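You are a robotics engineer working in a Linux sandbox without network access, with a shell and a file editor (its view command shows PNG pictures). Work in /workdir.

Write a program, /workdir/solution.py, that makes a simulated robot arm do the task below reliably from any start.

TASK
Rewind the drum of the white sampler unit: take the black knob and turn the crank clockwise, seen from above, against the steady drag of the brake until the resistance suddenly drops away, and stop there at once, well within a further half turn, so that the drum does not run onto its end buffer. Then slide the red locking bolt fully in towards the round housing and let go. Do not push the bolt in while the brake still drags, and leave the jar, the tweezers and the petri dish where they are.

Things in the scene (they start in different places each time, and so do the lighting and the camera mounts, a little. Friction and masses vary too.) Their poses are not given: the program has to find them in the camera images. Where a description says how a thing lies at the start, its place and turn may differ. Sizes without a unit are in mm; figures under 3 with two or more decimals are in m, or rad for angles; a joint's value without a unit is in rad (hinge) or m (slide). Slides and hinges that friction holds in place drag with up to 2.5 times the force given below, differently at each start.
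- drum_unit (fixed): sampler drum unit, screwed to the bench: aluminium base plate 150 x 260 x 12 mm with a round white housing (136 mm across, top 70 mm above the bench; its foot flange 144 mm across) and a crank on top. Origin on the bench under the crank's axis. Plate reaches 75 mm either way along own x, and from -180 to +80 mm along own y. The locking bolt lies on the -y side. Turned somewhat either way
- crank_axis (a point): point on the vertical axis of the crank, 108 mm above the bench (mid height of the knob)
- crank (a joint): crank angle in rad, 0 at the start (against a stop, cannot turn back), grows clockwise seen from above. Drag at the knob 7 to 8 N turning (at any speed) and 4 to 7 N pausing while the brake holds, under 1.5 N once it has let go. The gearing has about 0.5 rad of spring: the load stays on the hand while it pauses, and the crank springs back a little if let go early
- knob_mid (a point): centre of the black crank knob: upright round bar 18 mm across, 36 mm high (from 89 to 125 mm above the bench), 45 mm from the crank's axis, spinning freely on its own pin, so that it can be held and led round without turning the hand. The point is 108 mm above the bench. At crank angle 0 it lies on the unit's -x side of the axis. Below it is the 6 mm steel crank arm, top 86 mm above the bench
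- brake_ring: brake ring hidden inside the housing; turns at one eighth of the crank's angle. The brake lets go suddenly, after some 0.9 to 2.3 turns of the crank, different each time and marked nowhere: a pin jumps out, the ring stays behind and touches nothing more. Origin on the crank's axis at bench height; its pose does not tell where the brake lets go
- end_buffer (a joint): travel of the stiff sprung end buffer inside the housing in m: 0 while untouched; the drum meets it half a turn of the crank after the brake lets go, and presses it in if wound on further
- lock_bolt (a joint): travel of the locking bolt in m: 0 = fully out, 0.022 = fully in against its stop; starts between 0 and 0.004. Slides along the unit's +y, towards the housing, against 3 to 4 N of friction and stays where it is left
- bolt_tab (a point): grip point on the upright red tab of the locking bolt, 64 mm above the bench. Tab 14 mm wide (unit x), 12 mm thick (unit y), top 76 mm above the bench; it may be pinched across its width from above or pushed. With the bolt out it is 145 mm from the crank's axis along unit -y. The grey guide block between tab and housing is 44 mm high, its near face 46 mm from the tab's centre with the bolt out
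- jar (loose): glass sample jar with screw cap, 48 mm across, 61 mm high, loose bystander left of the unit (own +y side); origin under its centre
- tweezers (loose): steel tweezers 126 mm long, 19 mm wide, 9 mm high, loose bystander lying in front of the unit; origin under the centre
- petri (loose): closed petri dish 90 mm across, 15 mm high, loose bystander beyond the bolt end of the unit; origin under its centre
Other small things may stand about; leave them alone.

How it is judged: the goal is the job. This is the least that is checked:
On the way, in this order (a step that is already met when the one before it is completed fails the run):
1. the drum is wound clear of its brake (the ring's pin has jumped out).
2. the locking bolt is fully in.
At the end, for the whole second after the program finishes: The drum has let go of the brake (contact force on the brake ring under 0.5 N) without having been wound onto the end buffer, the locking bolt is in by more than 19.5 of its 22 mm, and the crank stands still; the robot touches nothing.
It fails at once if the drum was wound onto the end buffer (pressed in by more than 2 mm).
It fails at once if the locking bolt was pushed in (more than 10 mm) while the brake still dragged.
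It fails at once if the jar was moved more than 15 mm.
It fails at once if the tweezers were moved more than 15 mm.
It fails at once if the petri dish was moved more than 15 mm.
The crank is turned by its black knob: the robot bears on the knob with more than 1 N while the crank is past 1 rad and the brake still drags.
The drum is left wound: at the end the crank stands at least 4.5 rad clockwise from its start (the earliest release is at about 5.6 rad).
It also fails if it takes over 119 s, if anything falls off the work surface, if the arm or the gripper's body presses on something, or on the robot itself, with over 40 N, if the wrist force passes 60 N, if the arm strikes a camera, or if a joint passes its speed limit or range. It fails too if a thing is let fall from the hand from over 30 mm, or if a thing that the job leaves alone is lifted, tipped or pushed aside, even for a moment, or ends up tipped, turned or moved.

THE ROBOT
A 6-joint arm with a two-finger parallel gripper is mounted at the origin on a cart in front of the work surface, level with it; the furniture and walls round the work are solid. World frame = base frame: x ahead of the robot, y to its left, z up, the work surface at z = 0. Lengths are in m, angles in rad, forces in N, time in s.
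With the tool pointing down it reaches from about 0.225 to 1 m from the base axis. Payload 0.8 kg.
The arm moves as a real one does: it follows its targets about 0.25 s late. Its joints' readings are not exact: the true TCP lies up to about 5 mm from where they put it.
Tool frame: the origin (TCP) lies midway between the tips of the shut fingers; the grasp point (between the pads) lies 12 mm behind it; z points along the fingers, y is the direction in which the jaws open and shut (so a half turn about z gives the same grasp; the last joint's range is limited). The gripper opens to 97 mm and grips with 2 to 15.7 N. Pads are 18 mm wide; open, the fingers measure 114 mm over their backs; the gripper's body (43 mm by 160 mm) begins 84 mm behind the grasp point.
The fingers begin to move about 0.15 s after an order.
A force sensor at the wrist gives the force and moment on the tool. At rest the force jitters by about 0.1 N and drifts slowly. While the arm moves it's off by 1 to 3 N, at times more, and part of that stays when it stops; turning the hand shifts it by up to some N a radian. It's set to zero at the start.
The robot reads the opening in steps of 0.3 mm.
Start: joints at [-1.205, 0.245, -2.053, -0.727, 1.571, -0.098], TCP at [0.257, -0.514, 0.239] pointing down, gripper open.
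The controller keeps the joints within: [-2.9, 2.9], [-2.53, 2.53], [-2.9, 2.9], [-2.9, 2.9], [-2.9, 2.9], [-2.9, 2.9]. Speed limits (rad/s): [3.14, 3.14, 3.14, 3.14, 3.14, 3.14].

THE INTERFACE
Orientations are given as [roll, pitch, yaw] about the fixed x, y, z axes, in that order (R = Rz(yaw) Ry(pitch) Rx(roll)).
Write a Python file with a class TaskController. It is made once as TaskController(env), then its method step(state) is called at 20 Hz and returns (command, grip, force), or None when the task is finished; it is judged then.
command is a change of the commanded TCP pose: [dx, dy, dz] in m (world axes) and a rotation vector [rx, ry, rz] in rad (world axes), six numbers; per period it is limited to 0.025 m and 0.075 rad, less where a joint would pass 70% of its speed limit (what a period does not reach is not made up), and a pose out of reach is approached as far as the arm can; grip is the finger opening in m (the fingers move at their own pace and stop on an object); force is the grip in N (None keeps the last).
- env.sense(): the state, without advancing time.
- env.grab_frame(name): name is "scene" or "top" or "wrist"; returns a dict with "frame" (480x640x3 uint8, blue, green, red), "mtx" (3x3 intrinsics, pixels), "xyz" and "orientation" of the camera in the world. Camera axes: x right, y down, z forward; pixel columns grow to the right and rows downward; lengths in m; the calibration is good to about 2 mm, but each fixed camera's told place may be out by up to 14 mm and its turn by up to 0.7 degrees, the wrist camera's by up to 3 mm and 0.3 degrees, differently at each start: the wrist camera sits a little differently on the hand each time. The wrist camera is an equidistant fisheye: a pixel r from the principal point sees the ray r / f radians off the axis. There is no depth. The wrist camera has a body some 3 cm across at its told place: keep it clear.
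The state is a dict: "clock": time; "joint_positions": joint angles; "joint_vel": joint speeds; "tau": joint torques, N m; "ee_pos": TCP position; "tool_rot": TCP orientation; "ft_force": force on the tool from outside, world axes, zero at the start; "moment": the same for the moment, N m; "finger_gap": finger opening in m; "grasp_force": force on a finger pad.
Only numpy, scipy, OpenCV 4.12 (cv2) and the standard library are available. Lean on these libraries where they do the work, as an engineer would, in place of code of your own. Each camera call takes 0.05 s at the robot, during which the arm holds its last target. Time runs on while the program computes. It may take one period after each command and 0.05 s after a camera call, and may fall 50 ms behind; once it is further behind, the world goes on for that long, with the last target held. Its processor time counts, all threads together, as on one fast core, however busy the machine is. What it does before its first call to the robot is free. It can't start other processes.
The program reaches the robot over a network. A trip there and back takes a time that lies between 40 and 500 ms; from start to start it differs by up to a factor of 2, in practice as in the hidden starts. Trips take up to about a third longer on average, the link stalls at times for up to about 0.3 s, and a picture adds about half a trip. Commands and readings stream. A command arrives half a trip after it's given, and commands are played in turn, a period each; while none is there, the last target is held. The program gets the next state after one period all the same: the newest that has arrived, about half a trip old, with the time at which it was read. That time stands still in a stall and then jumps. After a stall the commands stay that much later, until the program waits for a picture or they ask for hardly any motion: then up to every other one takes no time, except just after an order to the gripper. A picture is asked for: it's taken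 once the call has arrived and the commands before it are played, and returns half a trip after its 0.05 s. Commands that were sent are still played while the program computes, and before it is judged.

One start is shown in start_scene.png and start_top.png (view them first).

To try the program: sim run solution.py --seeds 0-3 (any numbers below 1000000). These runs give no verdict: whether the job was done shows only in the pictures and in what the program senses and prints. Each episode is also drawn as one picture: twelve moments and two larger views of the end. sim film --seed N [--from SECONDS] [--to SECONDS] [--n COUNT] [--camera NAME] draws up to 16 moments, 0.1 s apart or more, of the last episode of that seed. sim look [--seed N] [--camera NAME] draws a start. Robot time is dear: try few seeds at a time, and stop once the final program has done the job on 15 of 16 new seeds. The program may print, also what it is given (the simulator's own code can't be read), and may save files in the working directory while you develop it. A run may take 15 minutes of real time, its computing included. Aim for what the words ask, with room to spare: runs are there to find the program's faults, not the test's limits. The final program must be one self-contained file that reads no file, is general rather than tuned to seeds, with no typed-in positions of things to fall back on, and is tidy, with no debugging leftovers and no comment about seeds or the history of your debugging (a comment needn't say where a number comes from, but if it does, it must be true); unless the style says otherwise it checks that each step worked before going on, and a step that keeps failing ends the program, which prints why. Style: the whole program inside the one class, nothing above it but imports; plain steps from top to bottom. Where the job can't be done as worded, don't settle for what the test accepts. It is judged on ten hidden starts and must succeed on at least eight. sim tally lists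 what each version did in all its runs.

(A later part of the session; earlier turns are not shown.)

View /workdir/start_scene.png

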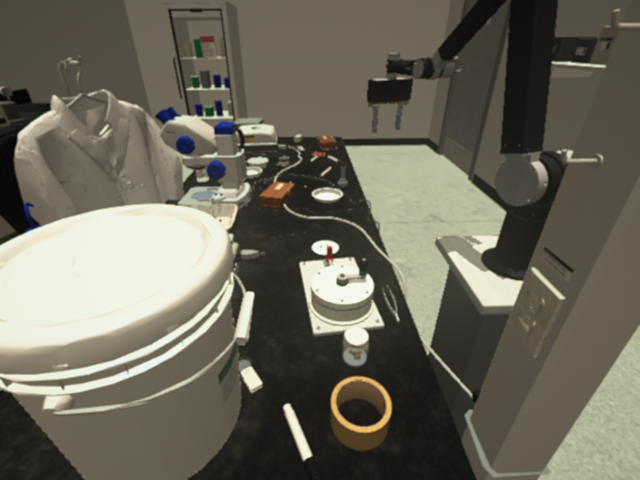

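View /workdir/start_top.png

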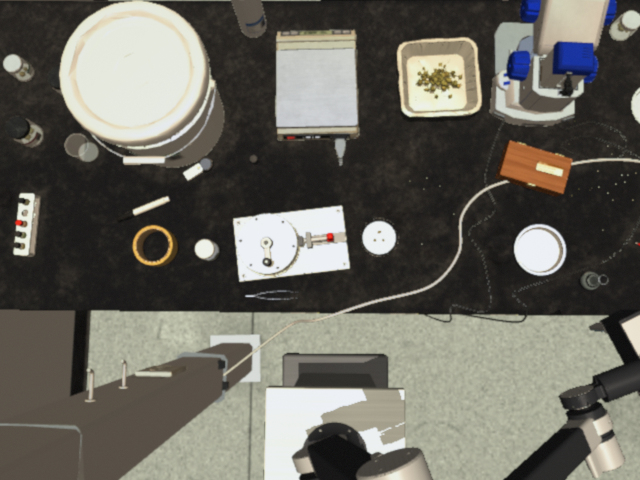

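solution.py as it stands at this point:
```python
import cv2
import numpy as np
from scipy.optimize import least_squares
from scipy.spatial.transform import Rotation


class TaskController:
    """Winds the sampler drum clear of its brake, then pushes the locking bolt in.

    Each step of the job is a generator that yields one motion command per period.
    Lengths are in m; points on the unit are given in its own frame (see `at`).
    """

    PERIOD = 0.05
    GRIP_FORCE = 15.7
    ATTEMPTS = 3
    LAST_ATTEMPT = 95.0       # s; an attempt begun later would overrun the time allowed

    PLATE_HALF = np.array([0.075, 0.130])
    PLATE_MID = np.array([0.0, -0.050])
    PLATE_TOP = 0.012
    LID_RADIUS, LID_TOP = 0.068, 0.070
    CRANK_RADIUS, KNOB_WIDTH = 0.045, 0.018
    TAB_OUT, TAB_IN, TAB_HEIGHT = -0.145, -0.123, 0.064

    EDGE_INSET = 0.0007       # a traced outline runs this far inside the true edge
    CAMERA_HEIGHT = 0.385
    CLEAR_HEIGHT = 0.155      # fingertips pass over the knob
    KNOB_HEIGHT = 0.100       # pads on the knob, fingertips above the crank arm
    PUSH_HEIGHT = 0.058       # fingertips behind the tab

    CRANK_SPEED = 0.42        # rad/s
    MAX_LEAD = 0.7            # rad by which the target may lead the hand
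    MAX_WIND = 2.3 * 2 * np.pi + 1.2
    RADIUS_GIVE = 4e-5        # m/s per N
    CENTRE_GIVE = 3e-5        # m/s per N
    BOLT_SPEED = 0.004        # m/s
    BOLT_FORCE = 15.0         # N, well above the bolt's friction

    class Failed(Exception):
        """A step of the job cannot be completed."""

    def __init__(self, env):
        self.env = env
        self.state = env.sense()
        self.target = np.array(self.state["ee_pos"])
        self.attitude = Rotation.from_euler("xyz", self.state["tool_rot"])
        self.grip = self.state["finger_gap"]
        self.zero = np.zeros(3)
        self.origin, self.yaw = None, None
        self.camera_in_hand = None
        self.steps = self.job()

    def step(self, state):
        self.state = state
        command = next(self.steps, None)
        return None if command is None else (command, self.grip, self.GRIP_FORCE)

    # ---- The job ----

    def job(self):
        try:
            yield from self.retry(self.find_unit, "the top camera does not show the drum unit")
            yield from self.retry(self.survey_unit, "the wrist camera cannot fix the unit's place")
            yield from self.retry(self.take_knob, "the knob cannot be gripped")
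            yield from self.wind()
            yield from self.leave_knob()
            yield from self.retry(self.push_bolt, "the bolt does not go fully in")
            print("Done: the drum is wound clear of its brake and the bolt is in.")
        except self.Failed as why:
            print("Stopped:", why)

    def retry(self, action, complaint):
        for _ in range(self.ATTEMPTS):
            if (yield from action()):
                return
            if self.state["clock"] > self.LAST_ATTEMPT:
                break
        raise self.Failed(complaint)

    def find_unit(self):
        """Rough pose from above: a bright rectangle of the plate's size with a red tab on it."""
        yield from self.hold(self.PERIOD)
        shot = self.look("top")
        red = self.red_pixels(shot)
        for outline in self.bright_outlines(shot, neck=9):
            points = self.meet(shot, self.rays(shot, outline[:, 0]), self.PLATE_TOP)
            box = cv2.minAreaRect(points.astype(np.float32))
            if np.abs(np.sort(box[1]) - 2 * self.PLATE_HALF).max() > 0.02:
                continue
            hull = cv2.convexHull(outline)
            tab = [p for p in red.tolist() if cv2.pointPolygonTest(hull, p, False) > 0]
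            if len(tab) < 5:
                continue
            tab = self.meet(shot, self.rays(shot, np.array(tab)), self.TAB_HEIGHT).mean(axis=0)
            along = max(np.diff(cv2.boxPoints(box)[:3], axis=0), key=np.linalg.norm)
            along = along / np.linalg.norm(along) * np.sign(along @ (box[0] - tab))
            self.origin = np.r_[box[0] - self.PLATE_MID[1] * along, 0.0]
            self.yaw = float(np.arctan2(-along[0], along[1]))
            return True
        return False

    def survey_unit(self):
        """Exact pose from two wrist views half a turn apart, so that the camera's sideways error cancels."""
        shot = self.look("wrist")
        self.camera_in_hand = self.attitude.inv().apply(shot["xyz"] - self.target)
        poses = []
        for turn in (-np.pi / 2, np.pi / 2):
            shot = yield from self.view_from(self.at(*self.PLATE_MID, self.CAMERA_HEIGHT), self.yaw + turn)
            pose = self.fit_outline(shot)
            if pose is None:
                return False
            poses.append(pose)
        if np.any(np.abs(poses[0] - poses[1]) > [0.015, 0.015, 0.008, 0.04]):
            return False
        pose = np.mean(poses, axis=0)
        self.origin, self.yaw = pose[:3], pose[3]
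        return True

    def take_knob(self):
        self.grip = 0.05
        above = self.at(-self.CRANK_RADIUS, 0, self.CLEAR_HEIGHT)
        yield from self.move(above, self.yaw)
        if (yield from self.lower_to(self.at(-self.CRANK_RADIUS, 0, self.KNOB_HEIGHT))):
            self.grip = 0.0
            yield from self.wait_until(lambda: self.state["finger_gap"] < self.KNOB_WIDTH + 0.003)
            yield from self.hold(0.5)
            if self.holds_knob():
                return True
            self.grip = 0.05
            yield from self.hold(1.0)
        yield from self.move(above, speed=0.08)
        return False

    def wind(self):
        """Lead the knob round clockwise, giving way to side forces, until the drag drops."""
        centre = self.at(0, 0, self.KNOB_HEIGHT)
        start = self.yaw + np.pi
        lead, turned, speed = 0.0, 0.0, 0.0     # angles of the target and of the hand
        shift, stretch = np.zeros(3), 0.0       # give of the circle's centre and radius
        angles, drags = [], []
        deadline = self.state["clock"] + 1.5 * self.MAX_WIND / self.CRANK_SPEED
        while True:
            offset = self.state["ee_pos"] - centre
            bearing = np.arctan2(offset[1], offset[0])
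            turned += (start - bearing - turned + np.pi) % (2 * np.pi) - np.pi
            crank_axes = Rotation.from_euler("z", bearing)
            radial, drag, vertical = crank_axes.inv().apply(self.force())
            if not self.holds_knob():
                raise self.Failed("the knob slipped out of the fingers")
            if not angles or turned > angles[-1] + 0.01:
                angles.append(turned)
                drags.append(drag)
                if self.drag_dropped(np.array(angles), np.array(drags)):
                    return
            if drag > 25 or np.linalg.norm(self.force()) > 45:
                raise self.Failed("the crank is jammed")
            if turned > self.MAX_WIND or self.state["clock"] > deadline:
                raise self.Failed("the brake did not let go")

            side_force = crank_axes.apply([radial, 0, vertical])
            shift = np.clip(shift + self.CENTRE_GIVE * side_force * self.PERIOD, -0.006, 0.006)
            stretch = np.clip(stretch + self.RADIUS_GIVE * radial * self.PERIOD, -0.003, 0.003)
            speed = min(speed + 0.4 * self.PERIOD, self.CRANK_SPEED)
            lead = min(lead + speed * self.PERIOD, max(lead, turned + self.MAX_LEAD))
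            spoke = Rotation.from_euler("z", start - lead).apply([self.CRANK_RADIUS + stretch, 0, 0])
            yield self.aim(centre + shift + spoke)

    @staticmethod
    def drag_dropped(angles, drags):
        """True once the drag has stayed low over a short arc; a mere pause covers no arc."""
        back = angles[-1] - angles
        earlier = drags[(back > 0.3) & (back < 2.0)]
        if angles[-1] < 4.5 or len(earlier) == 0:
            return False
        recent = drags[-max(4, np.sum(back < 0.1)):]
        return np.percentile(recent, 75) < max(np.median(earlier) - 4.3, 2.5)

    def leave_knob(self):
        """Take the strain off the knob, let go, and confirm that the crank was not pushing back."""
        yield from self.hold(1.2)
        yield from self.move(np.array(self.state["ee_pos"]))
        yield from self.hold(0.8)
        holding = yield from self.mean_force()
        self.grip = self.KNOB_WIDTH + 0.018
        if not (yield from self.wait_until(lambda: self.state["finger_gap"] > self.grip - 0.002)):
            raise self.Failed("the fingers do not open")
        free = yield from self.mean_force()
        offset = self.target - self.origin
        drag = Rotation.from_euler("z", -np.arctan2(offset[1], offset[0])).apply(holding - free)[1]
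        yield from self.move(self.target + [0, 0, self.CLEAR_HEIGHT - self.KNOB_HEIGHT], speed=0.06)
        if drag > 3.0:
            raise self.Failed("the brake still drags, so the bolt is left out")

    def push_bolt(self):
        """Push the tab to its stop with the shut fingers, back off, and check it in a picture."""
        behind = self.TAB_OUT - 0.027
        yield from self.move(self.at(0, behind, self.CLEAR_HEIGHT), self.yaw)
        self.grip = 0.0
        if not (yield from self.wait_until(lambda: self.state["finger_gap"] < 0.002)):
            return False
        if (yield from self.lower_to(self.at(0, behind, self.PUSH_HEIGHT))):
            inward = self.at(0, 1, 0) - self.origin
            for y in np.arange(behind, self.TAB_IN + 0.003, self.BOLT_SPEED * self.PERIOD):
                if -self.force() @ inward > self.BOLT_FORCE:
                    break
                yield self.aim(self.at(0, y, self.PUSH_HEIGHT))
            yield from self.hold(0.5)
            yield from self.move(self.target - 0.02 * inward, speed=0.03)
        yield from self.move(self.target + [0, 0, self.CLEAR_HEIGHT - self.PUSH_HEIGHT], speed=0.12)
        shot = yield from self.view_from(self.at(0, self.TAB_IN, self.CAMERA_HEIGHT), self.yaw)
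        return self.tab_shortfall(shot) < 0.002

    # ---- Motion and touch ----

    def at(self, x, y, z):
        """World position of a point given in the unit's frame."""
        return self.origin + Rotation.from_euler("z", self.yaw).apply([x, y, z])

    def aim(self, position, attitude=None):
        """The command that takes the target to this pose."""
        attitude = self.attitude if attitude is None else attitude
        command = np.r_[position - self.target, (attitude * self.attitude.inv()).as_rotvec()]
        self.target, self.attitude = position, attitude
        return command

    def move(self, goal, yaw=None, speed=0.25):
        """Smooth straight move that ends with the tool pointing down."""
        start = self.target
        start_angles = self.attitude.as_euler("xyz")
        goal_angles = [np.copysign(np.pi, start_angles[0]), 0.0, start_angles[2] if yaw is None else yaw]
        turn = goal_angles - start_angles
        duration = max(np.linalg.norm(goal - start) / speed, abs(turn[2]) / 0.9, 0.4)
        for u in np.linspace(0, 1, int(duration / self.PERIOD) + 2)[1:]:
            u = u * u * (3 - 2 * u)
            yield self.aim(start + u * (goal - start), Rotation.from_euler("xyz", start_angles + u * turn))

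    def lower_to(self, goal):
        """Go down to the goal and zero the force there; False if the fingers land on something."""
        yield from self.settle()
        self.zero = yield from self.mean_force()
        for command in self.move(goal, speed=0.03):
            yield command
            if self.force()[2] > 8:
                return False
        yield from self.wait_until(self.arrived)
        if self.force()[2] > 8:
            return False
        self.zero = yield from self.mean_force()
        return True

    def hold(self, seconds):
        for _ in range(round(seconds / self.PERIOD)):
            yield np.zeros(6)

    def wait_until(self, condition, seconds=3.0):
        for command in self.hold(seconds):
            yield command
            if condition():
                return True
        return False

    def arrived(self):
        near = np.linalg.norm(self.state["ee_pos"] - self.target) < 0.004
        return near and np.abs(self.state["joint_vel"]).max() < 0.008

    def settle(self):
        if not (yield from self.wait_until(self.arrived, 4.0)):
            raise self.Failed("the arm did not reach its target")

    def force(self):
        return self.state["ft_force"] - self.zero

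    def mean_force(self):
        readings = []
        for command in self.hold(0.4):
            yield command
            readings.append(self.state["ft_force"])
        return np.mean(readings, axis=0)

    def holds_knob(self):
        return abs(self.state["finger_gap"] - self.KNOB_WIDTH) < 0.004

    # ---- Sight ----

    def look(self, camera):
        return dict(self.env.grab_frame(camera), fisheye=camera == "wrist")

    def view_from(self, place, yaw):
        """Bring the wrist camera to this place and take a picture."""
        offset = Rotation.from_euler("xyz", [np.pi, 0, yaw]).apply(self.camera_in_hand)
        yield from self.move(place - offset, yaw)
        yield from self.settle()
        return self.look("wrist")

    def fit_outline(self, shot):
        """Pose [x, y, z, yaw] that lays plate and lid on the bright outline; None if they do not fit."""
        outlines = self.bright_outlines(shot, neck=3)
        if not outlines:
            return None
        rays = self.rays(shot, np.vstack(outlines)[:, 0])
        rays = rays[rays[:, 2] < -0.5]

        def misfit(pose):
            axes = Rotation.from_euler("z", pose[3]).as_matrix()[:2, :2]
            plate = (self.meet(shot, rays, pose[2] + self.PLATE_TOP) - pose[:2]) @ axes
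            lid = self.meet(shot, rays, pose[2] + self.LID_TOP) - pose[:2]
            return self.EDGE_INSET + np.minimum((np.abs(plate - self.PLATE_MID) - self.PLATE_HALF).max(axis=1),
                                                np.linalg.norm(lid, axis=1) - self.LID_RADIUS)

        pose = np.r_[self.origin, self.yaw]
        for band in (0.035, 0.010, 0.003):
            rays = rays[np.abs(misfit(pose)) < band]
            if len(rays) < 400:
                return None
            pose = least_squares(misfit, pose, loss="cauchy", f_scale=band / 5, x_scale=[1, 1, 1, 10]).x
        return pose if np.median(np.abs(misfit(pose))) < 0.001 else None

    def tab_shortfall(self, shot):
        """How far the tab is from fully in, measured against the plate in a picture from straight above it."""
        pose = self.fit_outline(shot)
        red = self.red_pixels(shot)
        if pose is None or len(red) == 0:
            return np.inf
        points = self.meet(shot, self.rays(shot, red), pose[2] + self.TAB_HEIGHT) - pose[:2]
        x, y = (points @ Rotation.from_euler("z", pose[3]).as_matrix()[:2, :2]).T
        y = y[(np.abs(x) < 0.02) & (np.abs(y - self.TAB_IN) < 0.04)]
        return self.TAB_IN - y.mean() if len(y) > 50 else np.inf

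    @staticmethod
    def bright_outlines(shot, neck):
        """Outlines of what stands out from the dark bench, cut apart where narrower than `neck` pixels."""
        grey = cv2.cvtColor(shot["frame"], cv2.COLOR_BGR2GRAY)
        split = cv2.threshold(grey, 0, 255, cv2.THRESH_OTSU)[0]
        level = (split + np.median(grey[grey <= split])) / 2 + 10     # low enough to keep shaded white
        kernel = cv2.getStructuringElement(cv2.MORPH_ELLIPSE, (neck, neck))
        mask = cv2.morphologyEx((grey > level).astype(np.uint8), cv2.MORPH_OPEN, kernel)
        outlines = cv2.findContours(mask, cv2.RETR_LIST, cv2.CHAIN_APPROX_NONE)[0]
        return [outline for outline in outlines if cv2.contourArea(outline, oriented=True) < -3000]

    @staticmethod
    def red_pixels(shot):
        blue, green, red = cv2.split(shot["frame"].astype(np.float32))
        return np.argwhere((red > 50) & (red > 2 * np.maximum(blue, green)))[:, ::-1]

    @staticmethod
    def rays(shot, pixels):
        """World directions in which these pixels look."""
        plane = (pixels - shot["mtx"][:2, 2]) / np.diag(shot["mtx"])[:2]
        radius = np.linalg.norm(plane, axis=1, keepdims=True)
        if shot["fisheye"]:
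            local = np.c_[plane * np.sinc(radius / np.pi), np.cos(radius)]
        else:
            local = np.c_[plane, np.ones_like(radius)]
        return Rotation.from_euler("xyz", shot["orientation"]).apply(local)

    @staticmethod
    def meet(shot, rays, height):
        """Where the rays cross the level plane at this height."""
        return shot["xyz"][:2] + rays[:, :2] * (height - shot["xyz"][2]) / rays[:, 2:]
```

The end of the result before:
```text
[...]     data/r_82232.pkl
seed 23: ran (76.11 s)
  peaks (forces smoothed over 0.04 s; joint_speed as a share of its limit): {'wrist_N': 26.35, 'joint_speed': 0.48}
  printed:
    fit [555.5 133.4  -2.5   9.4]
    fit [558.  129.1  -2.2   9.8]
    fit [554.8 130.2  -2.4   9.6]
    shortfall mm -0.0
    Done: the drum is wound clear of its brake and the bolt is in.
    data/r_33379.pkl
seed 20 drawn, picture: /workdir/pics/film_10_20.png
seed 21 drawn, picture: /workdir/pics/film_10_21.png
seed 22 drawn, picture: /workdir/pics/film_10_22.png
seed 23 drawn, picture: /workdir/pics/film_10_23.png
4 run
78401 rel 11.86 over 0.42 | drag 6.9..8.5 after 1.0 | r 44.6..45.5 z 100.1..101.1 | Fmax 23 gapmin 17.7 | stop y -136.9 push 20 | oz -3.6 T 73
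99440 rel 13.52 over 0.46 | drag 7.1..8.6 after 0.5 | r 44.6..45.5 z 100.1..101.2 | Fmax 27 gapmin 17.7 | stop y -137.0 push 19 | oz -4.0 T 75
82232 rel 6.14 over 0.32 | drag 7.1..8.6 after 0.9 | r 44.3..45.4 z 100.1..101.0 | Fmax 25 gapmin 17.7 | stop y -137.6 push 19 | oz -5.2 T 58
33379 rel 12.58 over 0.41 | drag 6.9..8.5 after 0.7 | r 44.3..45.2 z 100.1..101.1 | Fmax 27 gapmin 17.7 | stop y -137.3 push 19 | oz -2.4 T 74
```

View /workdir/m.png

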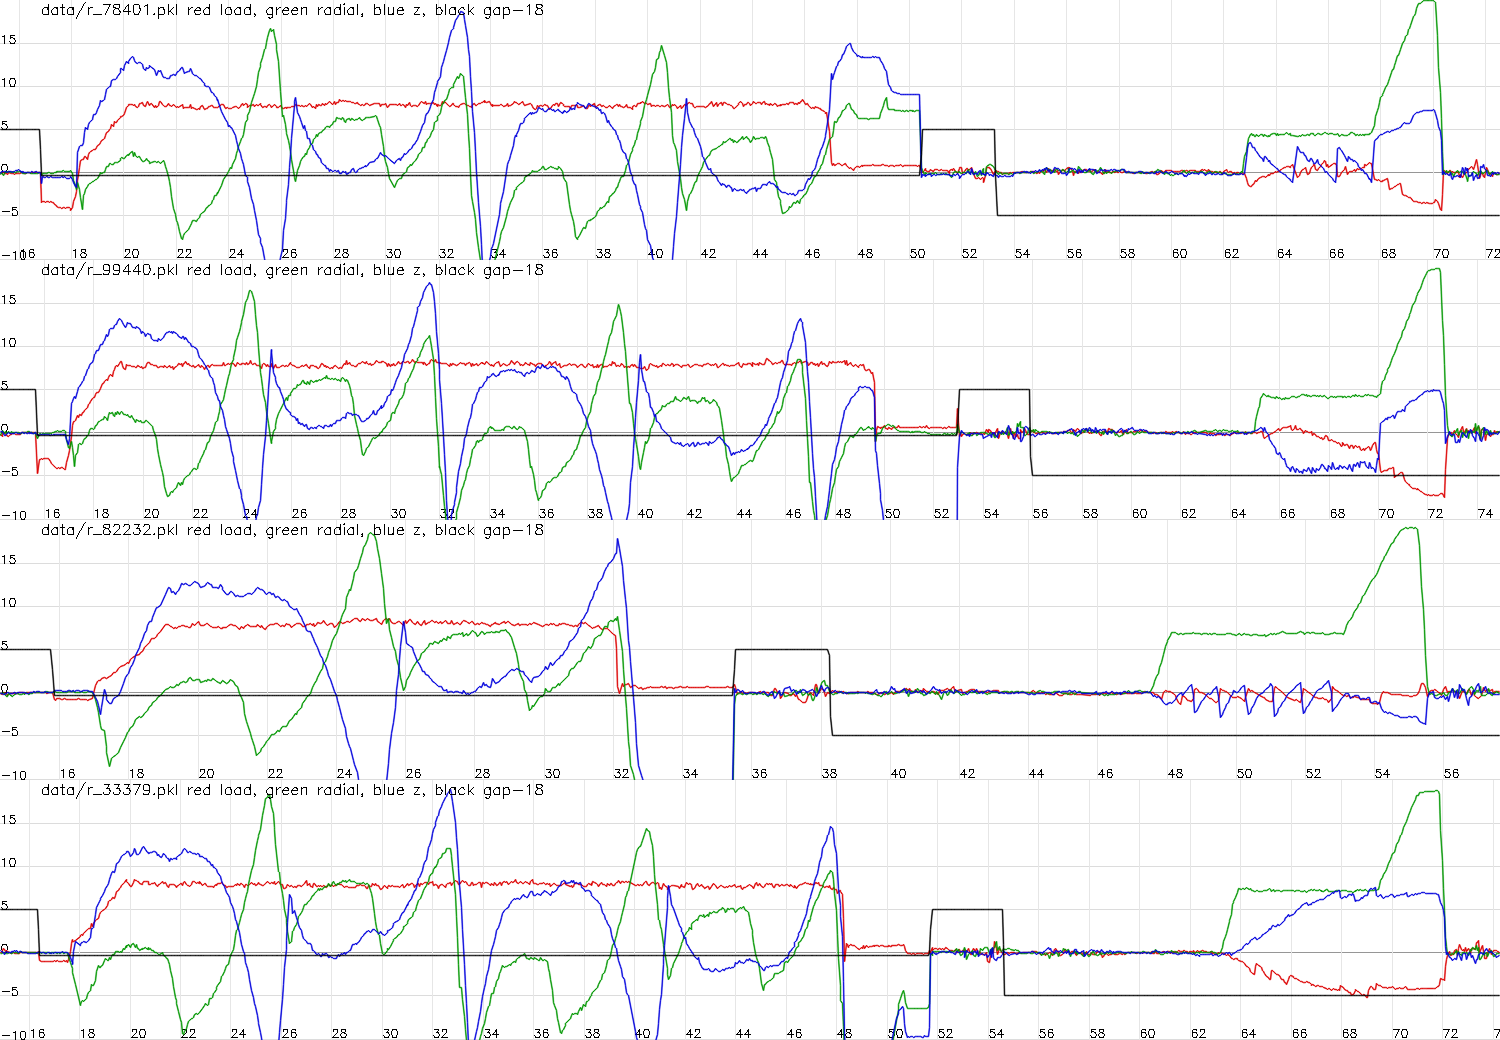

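```bash
cd /workdir; python3 - <<'E'
s=open('solution.py').read()
def R(a,b):
    global s
    assert s.count(a)==1,a
    s=s.replace(a,b)
a=s.index('    def wind(self):'); b=s.index('    @staticmethod\n    def drag_dropped')
s=s[:a]+'''    def wind(self):
        """Lead the knob round clockwise, giving way to side forces, and stop when the drag drops."""
        centre = self.at(0, 0, self.KNOB_HEIGHT)
        lead, turned, speed = 0.0, 0.0, 0.0     # crank angles of the target and of the hand
        shift, stretch = np.zeros(3), 0.0       # give of the circle's centre and radius
        angles, drags = [], []
        deadline = self.state["clock"] + 1.5 * self.MAX_WIND / self.CRANK_SPEED
        while True:
            turned = self.crank_angle(near=turned)
            radial, drag, vertical = self.crank_axes(turned).inv().apply(self.force())
            if not self.holds_knob():
                raise self.Failed("the knob slipped out of the fingers")
            if not angles or turned > angles[-1] + 0.01:
                angles.append(turned)
                drags.append(drag)
                if self.drag_dropped(np.array(angles), np.array(drags)):
                    break
            if drag > 25 or np.linalg.norm(self.force()) > 45:
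                raise self.Failed("the crank is jammed")
            if turned > self.MAX_WIND or self.state["clock"] > deadline:
                raise self.Failed("the brake did not let go")

            side_force = self.crank_axes(turned).apply([radial, 0, vertical])
            shift = np.clip(shift + self.CENTRE_GIVE * side_force * self.PERIOD, -0.006, 0.006)
            stretch = np.clip(stretch + self.RADIUS_GIVE * radial * self.PERIOD, -0.003, 0.003)
            speed = min(speed + 0.4 * self.PERIOD, self.CRANK_SPEED)
            lead = min(lead + speed * self.PERIOD, max(lead, turned + self.MAX_LEAD))
            yield self.aim(centre + shift + self.crank_axes(lead).apply([self.CRANK_RADIUS + stretch, 0, 0]))

        yield from self.hold(1.5)
        print(f"The drag fell from {np.median(drags):.1f} to {drags[-1]:.1f} N, noticed at {turned:.2f} rad; "
              f"the crank stopped at {self.crank_angle(near=turned):.2f} rad.")

'''+s[b:]
a=s.index('    def leave_knob(self):'); b=s.index('    def push_bolt')
s=s[:a]+'''    def leave_knob(self):
        """Let go, and confirm by the change in force that the crank was no longer pushing back."""
        holding = yield from self.mean_force()
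        axes = self.crank_axes(self.crank_angle())
        self.grip = self.KNOB_WIDTH + 0.018
        if not (yield from self.wait_until(lambda: self.state["finger_gap"] > self.grip - 0.002)):
            raise self.Failed("the fingers do not open")
        free = yield from self.mean_force()
        yield from self.move(self.target + [0, 0, self.CLEAR_HEIGHT - self.KNOB_HEIGHT], speed=0.06)
        if axes.inv().apply(holding - free)[1] > 3.0:
            raise self.Failed("the brake still drags, so the bolt is left out")

'''+s[b:]
R('''        return self.tab_shortfall(shot) < 0.002
''','''        shortfall = self.tab_shortfall(shot)
        print(f"The bolt is seen {1000 * shortfall:.1f} mm short of its stop.")
        return shortfall < 0.002
''')
R('''    def aim(self, position''','''    def crank_axes(self, angle):
        """Axes at this crank angle: x out along the crank arm, y against the winding, z up."""
        return Rotation.from_euler("z", self.yaw + np.pi - angle)

    def crank_angle(self, near=0.0):
        """Crank angle at which the hand is, taken within half a turn of `near`."""
        x, y, _ = self.crank_axes(near).inv().apply(self.state["ee_pos"] - self.origin)
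        return near - np.arctan2(y, x)

    def aim(self, position''')
open('solution.py','w').write(s)
E
sim run solution.py --seeds 100-103
```

```text
seed 100: ran (59.13 s)
  peaks (forces smoothed over 0.04 s; joint_speed as a share of its limit): {'wrist_N': 23.03, 'joint_speed': 0.48}
  printed:
    The drag fell from 7.9 to 0.6 N, noticed at 6.60 rad; the crank stopped at 6.83 rad.
    The bolt is seen -0.7 mm short of its stop.
    Done: the drum is wound clear of its brake and the bolt is in.
seed 101: ran (72.53 s)
  peaks (forces smoothed over 0.04 s; joint_speed as a share of its limit): {'wrist_N': 28.38, 'joint_speed': 0.47}
  printed:
    The drag fell from 7.8 to 0.6 N, noticed at 11.36 rad; the crank stopped at 11.64 rad.
    The bolt is seen -0.1 mm short of its stop.
    Done: the drum is wound clear of its brake and the bolt is in.
seed 102: ran (66.74 s)
  peaks (forces smoothed over 0.04 s; joint_speed as a share of its limit): {'wrist_N': 22.99, 'joint_speed': 0.48}
  printed:
    The drag fell from 7.9 to 0.0 N, noticed at 9.66 rad; the crank stopped at 9.89 rad.
    The bolt is seen 0.1 mm short of its stop.
    Done: the drum is wound clear of its brake and the bolt is in.
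seed 103: ran (78.22 s)
  peaks (forces smoothed over 0.04 s; joint_speed as a share of its limit): {'wrist_N': 25.96, 'joint_speed': 0.46}
  printed:
    The drag fell from 7.8 to 0.4 N, noticed at 14.47 rad; the crank stopped at 14.85 rad.
    The bolt is seen -0.2 mm short of its stop.
    Done: the drum is wound clear of its brake and the bolt is in.
seed 100 drawn, picture: /workdir/pics/film_14_100.png
seed 101 drawn, picture: /workdir/pics/film_14_101.png
seed 102 drawn, picture: /workdir/pics/film_14_102.png
seed 103 drawn, picture: /workdir/pics/film_14_103.png
4 run
```

View /workdir/pics/film_14_103.png

```bash
cd /workdir; sim run solution.py --seeds 104-109
```

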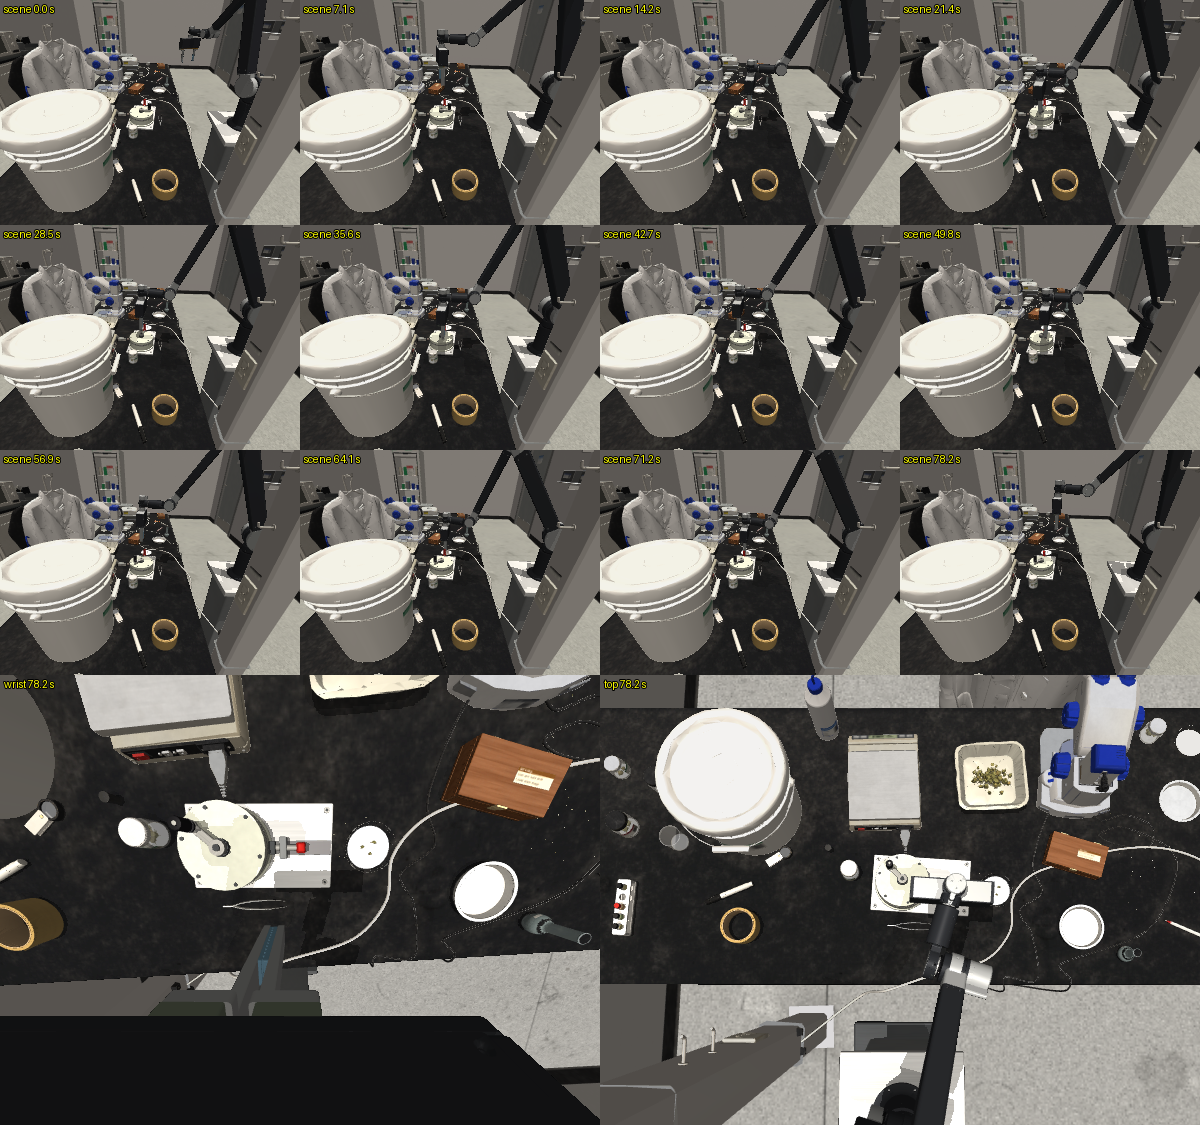

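```text
seed 104: ran (70.61 s)
  peaks (forces smoothed over 0.04 s; joint_speed as a share of its limit): {'wrist_N': 22.05, 'joint_speed': 0.47}
  printed:
    The drag fell from 7.8 to 0.3 N, noticed at 10.92 rad; the crank stopped at 11.21 rad.
    The bolt is seen -0.2 mm short of its stop.
    Done: the drum is wound clear of its brake and the bolt is in.
seed 105: ran (69.43 s)
  peaks (forces smoothed over 0.04 s; joint_speed as a share of its limit): {'wrist_N': 23.49, 'joint_speed': 0.46}
  printed:
    The drag fell from 7.8 to 0.3 N, noticed at 9.83 rad; the crank stopped at 10.16 rad.
    The bolt is seen 0.1 mm short of its stop.
    Done: the drum is wound clear of its brake and the bolt is in.
seed 106: ran (65.74 s)
  peaks (forces smoothed over 0.04 s; joint_speed as a share of its limit): {'wrist_N': 30.92, 'joint_speed': 0.46}
  printed:
    The drag fell from 7.9 to 0.2 N, noticed at 8.80 rad; the crank stopped at 9.21 rad.
    The bolt is seen 0.0 mm short of its stop.
    Done: the drum is wound clear of its brake and the bolt is in.
seed 107: ran (57.52 s)
  peaks (forces smoothed over 0.04 s; joint_speed as a share of its limit): {'wrist_N': 28.86, 'joint_speed': 0.48}
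  printed:
    The drag fell from 7.8 to 0.6 N, noticed at 5.86 rad; the crank stopped at 6.16 rad.
    The bolt is seen 0.5 mm short of its stop.
    Done: the drum is wound clear of its brake and the bolt is in.
seed 108: ran (59.89 s)
  peaks (forces smoothed over 0.04 s; joint_speed as a share of its limit): {'wrist_N': 22.61, 'joint_speed': 0.5}
  printed:
    The drag fell from 7.8 to 1.1 N, noticed at 6.71 rad; the crank stopped at 6.93 rad.
    The bolt is seen -0.7 mm short of its stop.
    Done: the drum is wound clear of its brake and the bolt is in.
seed 109: ran (68.87 s)
  peaks (forces smoothed over 0.04 s; joint_speed as a share of its limit): {'wrist_N': 25.61, 'joint_speed': 0.47}
  printed:
    The drag fell from 7.9 to 0.3 N, noticed at 10.16 rad; the crank stopped at 10.59 rad.
    The bolt is seen -0.1 mm short of its stop.
    Done: the drum is wound clear of its brake and the bolt is in.
seed 104 drawn, picture: /workdir/pics/film_20_104.png
seed 105 drawn, picture: /workdir/pics/film_20_105.png
seed 106 drawn, picture: /workdir/pics/film_20_106.png
seed 107 drawn, picture: /workdir/pics/film_20_107.png
seed 108 drawn, picture: /workdir/pics/film_20_108.png
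seed 109 drawn, picture: /workdir/pics/film_20_109.png
6 run
```

```bash
cd /workdir; sim run solution.py --seeds 110-115; sim tally
python3 - <<'E'
import cv2,numpy as np,glob
ims=[cv2.imread(glob.glob(f'pics/film_*_{s}.png')[0])[740:960,90:430] for s in range(100,116)]
cv2.imwrite('m.png',cv2.resize(np.vstack([np.hstack(ims[i:i+4]) for i in range(0,16,4)]),None,fx=1.35,fy=1.35))
E
```

View /workdir/m.png

```bash
cd /workdir; sed -n 1,215p solution.py
```

```text
seed 110: ran (65.68 s)
  peaks (forces smoothed over 0.04 s; joint_speed as a share of its limit): {'wrist_N': 26.48, 'joint_speed': 0.47}
  printed:
    The drag fell from 7.9 to 1.0 N, noticed at 8.39 rad; the crank stopped at 8.81 rad.
    The bolt is seen 0.0 mm short of its stop.
    Done: the drum is wound clear of its brake and the bolt is in.
seed 111: ran (69.93 s)
  peaks (forces smoothed over 0.04 s; joint_speed as a share of its limit): {'wrist_N': 28.03, 'joint_speed': 0.47}
  printed:
    The drag fell from 8.0 to 0.3 N, noticed at 10.63 rad; the crank stopped at 10.92 rad.
    The bolt is seen 0.1 mm short of its stop.
    Done: the drum is wound clear of its brake and the bolt is in.
seed 112: ran (69.39 s)
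  peaks (forces smoothed over 0.04 s; joint_speed as a share of its limit): {'wrist_N': 22.13, 'joint_speed': 0.48}
  printed:
    The drag fell from 7.9 to 0.8 N, noticed at 9.73 rad; the crank stopped at 10.07 rad.
    The bolt is seen -0.1 mm short of its stop.
    Done: the drum is wound clear of its brake and the bolt is in.
seed 113: ran (58.64 s)
  peaks (forces smoothed over 0.04 s; joint_speed as a share of its limit): {'wrist_N': 26.76, 'joint_speed': 0.49}
  printed:
    The drag fell from 7.8 to -0.3 N, noticed at 5.95 rad; the crank stopped at 6.16 rad.
    The bolt is seen -0.5 mm short of its stop.
    Done: the drum is wound clear of its brake and the bolt is in.
seed 114: ran (69.74 s)
  peaks (forces smoothed over 0.04 s; joint_speed as a share of its limit): {'wrist_N': 29.64, 'joint_speed': 0.47}
  printed:
    The drag fell from 7.8 to 0.9 N, noticed at 10.12 rad; the crank stopped at 10.45 rad.
    The bolt is seen 0.3 mm short of its stop.
    Done: the drum is wound clear of its brake and the bolt is in.
seed 115: ran (70.33 s)
  peaks (forces smoothed over 0.04 s; joint_speed as a share of its limit): {'wrist_N': 29.36, 'joint_speed': 0.46}
  printed:
    The drag fell from 7.9 to 0.1 N, noticed at 10.96 rad; the crank stopped at 11.25 rad.
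    The bolt is seen 0.3 mm short of its stop.
    Done: the drum is wound clear of its brake and the bolt is in.
seed 110 drawn, picture: /workdir/pics/film_26_110.png
seed 111 drawn, picture: /workdir/pics/film_26_111.png
seed 112 drawn, picture: /workdir/pics/film_26_112.png
seed 113 drawn, picture: /workdir/pics/film_26_113.png
seed 114 drawn, picture: /workdir/pics/film_26_114.png
seed 115 drawn, picture: /workdir/pics/film_26_115.png
6 run
version 1, probe.py: 1 runs, on seeds 0; peak wrist force 0 N, highest fall 0 mm, largest shift of a thing to be left alone 0 mm
version 2, probe.py: 1 runs, on seeds 0; peak wrist force 1 N, highest fall 0 mm, largest shift of a thing to be left alone 0 mm
version 3, dev.py: 1 runs, on seeds 0; peak wrist force 34 N, highest fall 0 mm, largest shift of a thing to be left alone 0 mm
version 4, dev.py: 3 runs, on seeds 0-2; peak wrist force 34 N, highest fall 0 mm, largest shift of a thing to be left alone 0 mm
version 5, dev.py: 4 runs, on seeds 20-23; peak wrist force 27 N, highest fall 0 mm, largest shift of a thing to be left alone 0 mm
version 6, solution.py as it stands: 16 runs, on seeds 100-115; peak wrist force 31 N, highest fall 0 mm, largest shift of a thing to be left alone 0 mm
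```

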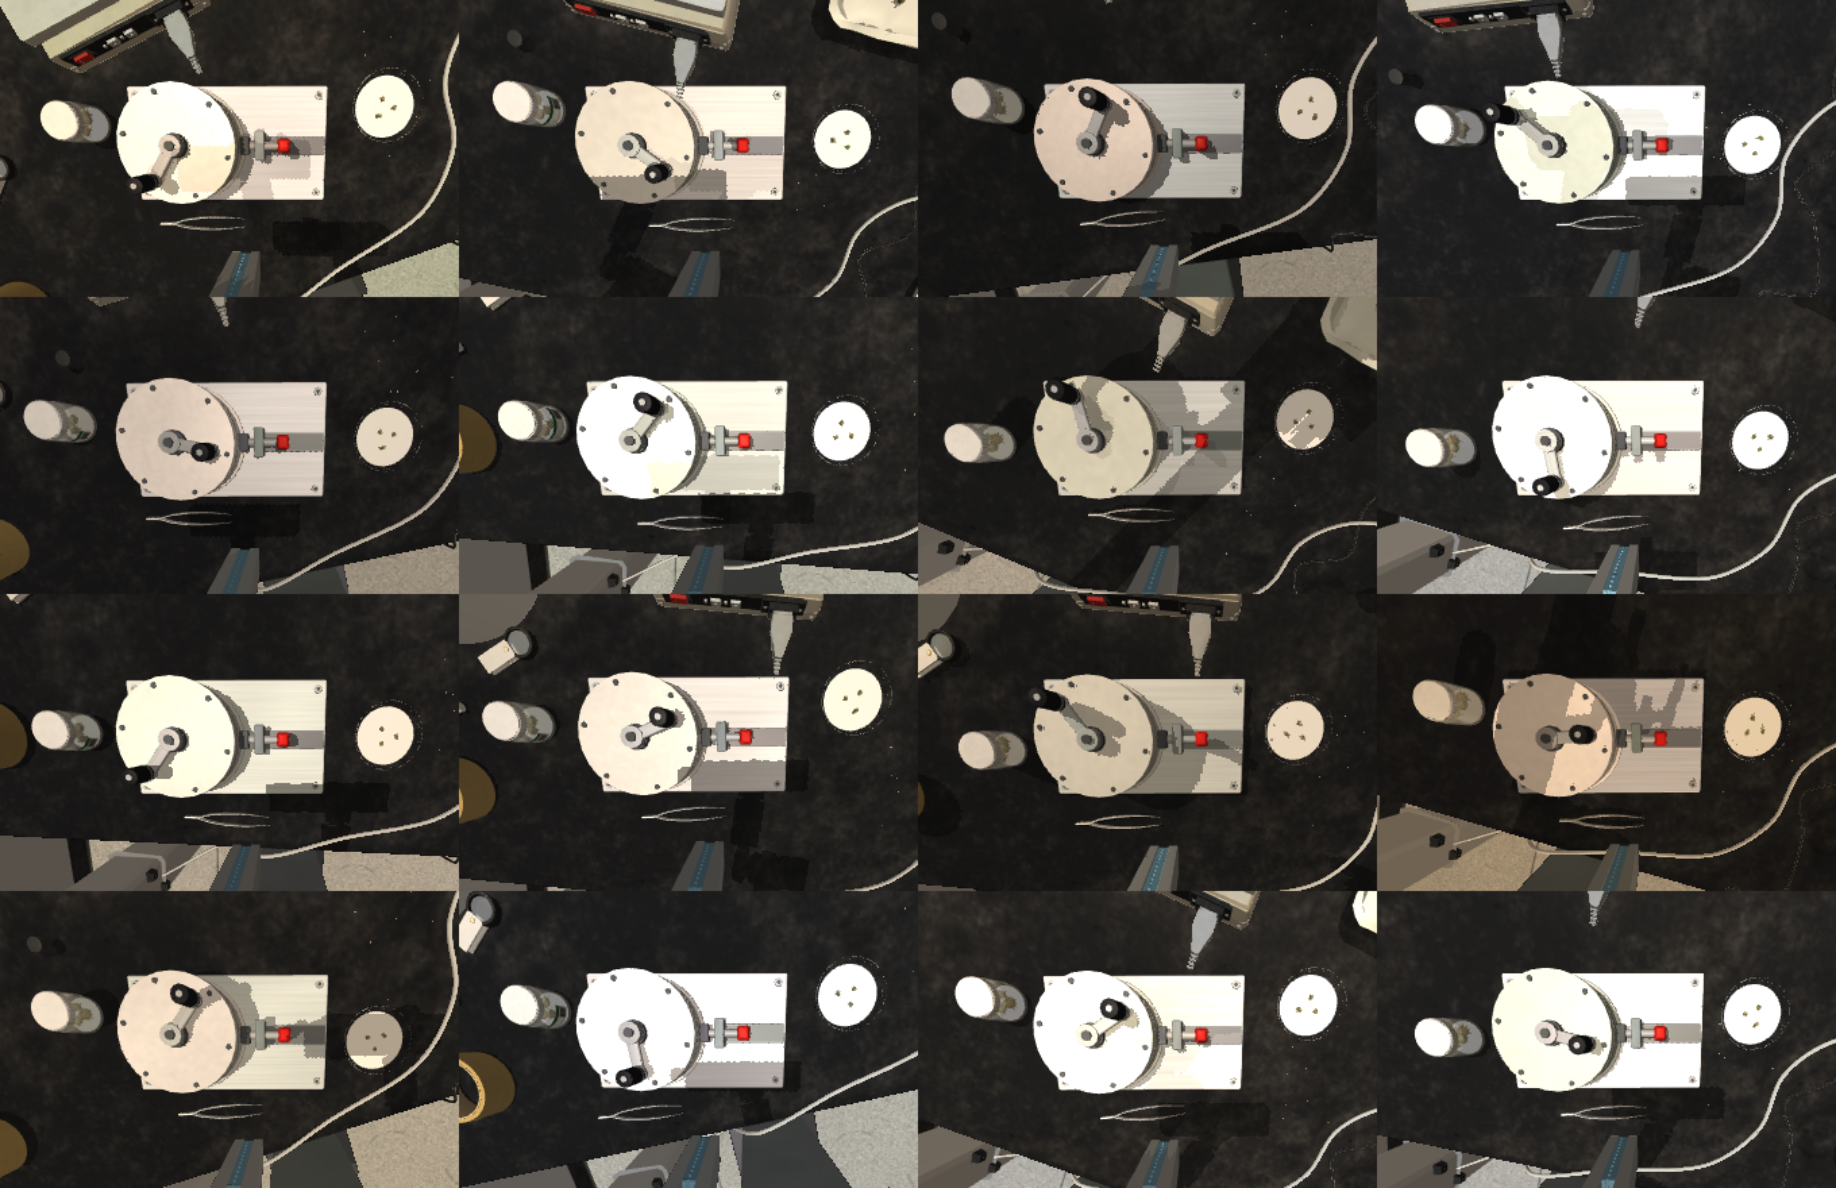

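```text
import cv2
import numpy as np
from scipy.optimize import least_squares
from scipy.spatial.transform import Rotation


class TaskController:
    """Winds the sampler drum clear of its brake, then pushes the locking bolt in.

    Each step of the job is a generator that yields one motion command per period.
    Lengths are in m; points on the unit are given in its own frame (see `at`).
    """

    PERIOD = 0.05
    GRIP_FORCE = 15.7
    ATTEMPTS = 3
    LAST_ATTEMPT = 95.0       # s; an attempt begun later would overrun the time allowed

    PLATE_HALF = np.array([0.075, 0.130])
    PLATE_MID = np.array([0.0, -0.050])
    PLATE_TOP = 0.012
    LID_RADIUS, LID_TOP = 0.068, 0.070
    CRANK_RADIUS, KNOB_WIDTH = 0.045, 0.018
    TAB_OUT, TAB_IN, TAB_HEIGHT = -0.145, -0.123, 0.064

    EDGE_INSET = 0.0007       # a traced outline runs this far inside the true edge
    CAMERA_HEIGHT = 0.385
    CLEAR_HEIGHT = 0.155      # fingertips pass over the knob
    KNOB_HEIGHT = 0.100       # pads on the knob, fingertips above the crank arm
    PUSH_HEIGHT = 0.058       # fingertips behind the tab

    CRANK_SPEED = 0.42        # rad/s
    MAX_LEAD = 0.7            # rad by which the target may lead the hand
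    MAX_WIND = 2.3 * 2 * np.pi + 1.2
    RADIUS_GIVE = 4e-5        # m/s per N
    CENTRE_GIVE = 3e-5        # m/s per N
    BOLT_SPEED = 0.004        # m/s
    BOLT_FORCE = 15.0         # N, well above the bolt's friction

    class Failed(Exception):
        """A step of the job cannot be completed."""

    def __init__(self, env):
        self.env = env
        self.state = env.sense()
        self.target = np.array(self.state["ee_pos"])
        self.attitude = Rotation.from_euler("xyz", self.state["tool_rot"])
        self.grip = self.state["finger_gap"]
        self.zero = np.zeros(3)
        self.origin, self.yaw = None, None
        self.camera_in_hand = None
        self.steps = self.job()

    def step(self, state):
        self.state = state
        command = next(self.steps, None)
        return None if command is None else (command, self.grip, self.GRIP_FORCE)

    # ---- The job ----

    def job(self):
        try:
            yield from self.retry(self.find_unit, "the top camera does not show the drum unit")
            yield from self.retry(self.survey_unit, "the wrist camera cannot fix the unit's place")
            yield from self.retry(self.take_knob, "the knob cannot be gripped")
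            yield from self.wind()
            yield from self.leave_knob()
            yield from self.retry(self.push_bolt, "the bolt does not go fully in")
            print("Done: the drum is wound clear of its brake and the bolt is in.")
        except self.Failed as why:
            print("Stopped:", why)

    def retry(self, action, complaint):
        for _ in range(self.ATTEMPTS):
            if (yield from action()):
                return
            if self.state["clock"] > self.LAST_ATTEMPT:
                break
        raise self.Failed(complaint)

    def find_unit(self):
        """Rough pose from above: a bright rectangle of the plate's size with a red tab on it."""
        yield from self.hold(self.PERIOD)
        shot = self.look("top")
        red = self.red_pixels(shot)
        for outline in self.bright_outlines(shot, neck=9):
            points = self.meet(shot, self.rays(shot, outline[:, 0]), self.PLATE_TOP)
            box = cv2.minAreaRect(points.astype(np.float32))
            if np.abs(np.sort(box[1]) - 2 * self.PLATE_HALF).max() > 0.02:
                continue
            hull = cv2.convexHull(outline)
            tab = [p for p in red.tolist() if cv2.pointPolygonTest(hull, p, False) > 0]
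            if len(tab) < 5:
                continue
            tab = self.meet(shot, self.rays(shot, np.array(tab)), self.TAB_HEIGHT).mean(axis=0)
            along = max(np.diff(cv2.boxPoints(box)[:3], axis=0), key=np.linalg.norm)
            along = along / np.linalg.norm(along) * np.sign(along @ (box[0] - tab))
            self.origin = np.r_[box[0] - self.PLATE_MID[1] * along, 0.0]
            self.yaw = float(np.arctan2(-along[0], along[1]))
            return True
        return False

    def survey_unit(self):
        """Exact pose from two wrist views half a turn apart, so that the camera's sideways error cancels."""
        shot = self.look("wrist")
        self.camera_in_hand = self.attitude.inv().apply(shot["xyz"] - self.target)
        poses = []
        for turn in (-np.pi / 2, np.pi / 2):
            shot = yield from self.view_from(self.at(*self.PLATE_MID, self.CAMERA_HEIGHT), self.yaw + turn)
            pose = self.fit_outline(shot)
            if pose is None:
                return False
            poses.append(pose)
        if np.any(np.abs(poses[0] - poses[1]) > [0.015, 0.015, 0.008, 0.04]):
            return False
        pose = np.mean(poses, axis=0)
        self.origin, self.yaw = pose[:3], pose[3]
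        return True

    def take_knob(self):
        self.grip = 0.05
        above = self.at(-self.CRANK_RADIUS, 0, self.CLEAR_HEIGHT)
        yield from self.move(above, self.yaw)
        if (yield from self.lower_to(self.at(-self.CRANK_RADIUS, 0, self.KNOB_HEIGHT))):
            self.grip = 0.0
            yield from self.wait_until(lambda: self.state["finger_gap"] < self.KNOB_WIDTH + 0.003)
            yield from self.hold(0.5)
            if self.holds_knob():
                return True
            self.grip = 0.05
            yield from self.hold(1.0)
        yield from self.move(above, speed=0.08)
        return False

    def wind(self):
        """Lead the knob round clockwise, giving way to side forces, and stop when the drag drops."""
        centre = self.at(0, 0, self.KNOB_HEIGHT)
        lead, turned, speed = 0.0, 0.0, 0.0     # crank angles of the target and of the hand
        shift, stretch = np.zeros(3), 0.0       # give of the circle's centre and radius
        angles, drags = [], []
        deadline = self.state["clock"] + 1.5 * self.MAX_WIND / self.CRANK_SPEED
        while True:
            turned = self.crank_angle(near=turned)
            radial, drag, vertical = self.crank_axes(turned).inv().apply(self.force())
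            if not self.holds_knob():
                raise self.Failed("the knob slipped out of the fingers")
            if not angles or turned > angles[-1] + 0.01:
                angles.append(turned)
                drags.append(drag)
                if self.drag_dropped(np.array(angles), np.array(drags)):
                    break
            if drag > 25 or np.linalg.norm(self.force()) > 45:
                raise self.Failed("the crank is jammed")
            if turned > self.MAX_WIND or self.state["clock"] > deadline:
                raise self.Failed("the brake did not let go")

            side_force = self.crank_axes(turned).apply([radial, 0, vertical])
            shift = np.clip(shift + self.CENTRE_GIVE * side_force * self.PERIOD, -0.006, 0.006)
            stretch = np.clip(stretch + self.RADIUS_GIVE * radial * self.PERIOD, -0.003, 0.003)
            speed = min(speed + 0.4 * self.PERIOD, self.CRANK_SPEED)
            lead = min(lead + speed * self.PERIOD, max(lead, turned + self.MAX_LEAD))
            yield self.aim(centre + shift + self.crank_axes(lead).apply([self.CRANK_RADIUS + stretch, 0, 0]))

        yield from self.hold(1.5)
        print(f"The drag fell from {np.median(drags):.1f} to {drags[-1]:.1f} N, noticed at {turned:.2f} rad; "
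              f"the crank stopped at {self.crank_angle(near=turned):.2f} rad.")

    @staticmethod
    def drag_dropped(angles, drags):
        """True once the drag has stayed low over a short arc; a mere pause covers no arc."""
        back = angles[-1] - angles
        earlier = drags[(back > 0.3) & (back < 2.0)]
        if angles[-1] < 4.5 or len(earlier) == 0:
            return False
        recent = drags[-max(4, np.sum(back < 0.1)):]
        return np.percentile(recent, 75) < max(np.median(earlier) - 4.3, 2.5)

    def leave_knob(self):
        """Let go, and confirm by the change in force that the crank was no longer pushing back."""
        holding = yield from self.mean_force()
        axes = self.crank_axes(self.crank_angle())
        self.grip = self.KNOB_WIDTH + 0.018
        if not (yield from self.wait_until(lambda: self.state["finger_gap"] > self.grip - 0.002)):
            raise self.Failed("the fingers do not open")
        free = yield from self.mean_force()
        yield from self.move(self.target + [0, 0, self.CLEAR_HEIGHT - self.KNOB_HEIGHT], speed=0.06)
        if axes.inv().apply(holding - free)[1] > 3.0:
            raise self.Failed("the brake still drags, so the bolt is left out")

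    def push_bolt(self):
        """Push the tab to its stop with the shut fingers, back off, and check it in a picture."""
        behind = self.TAB_OUT - 0.027
        yield from self.move(self.at(0, behind, self.CLEAR_HEIGHT), self.yaw)
        self.grip = 0.0
        if not (yield from self.wait_until(lambda: self.state["finger_gap"] < 0.002)):
            return False
        if (yield from self.lower_to(self.at(0, behind, self.PUSH_HEIGHT))):
            inward = self.at(0, 1, 0) - self.origin
            for y in np.arange(behind, self.TAB_IN + 0.003, self.BOLT_SPEED * self.PERIOD):
                if -self.force() @ inward > self.BOLT_FORCE:
                    break
                yield self.aim(self.at(0, y, self.PUSH_HEIGHT))
            yield from self.hold(0.5)
            yield from self.move(self.target - 0.02 * inward, speed=0.03)
        yield from self.move(self.target + [0, 0, self.CLEAR_HEIGHT - self.PUSH_HEIGHT], speed=0.12)
        shot = yield from self.view_from(self.at(0, self.TAB_IN, self.CAMERA_HEIGHT), self.yaw)
        shortfall = self.tab_shortfall(shot)
        print(f"The bolt is seen {1000 * shortfall:.1f} mm short of its stop.")
        return shortfall < 0.002

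    # ---- Motion and touch ----

    def at(self, x, y, z):
        """World position of a point given in the unit's frame."""
        return self.origin + Rotation.from_euler("z", self.yaw).apply([x, y, z])
```

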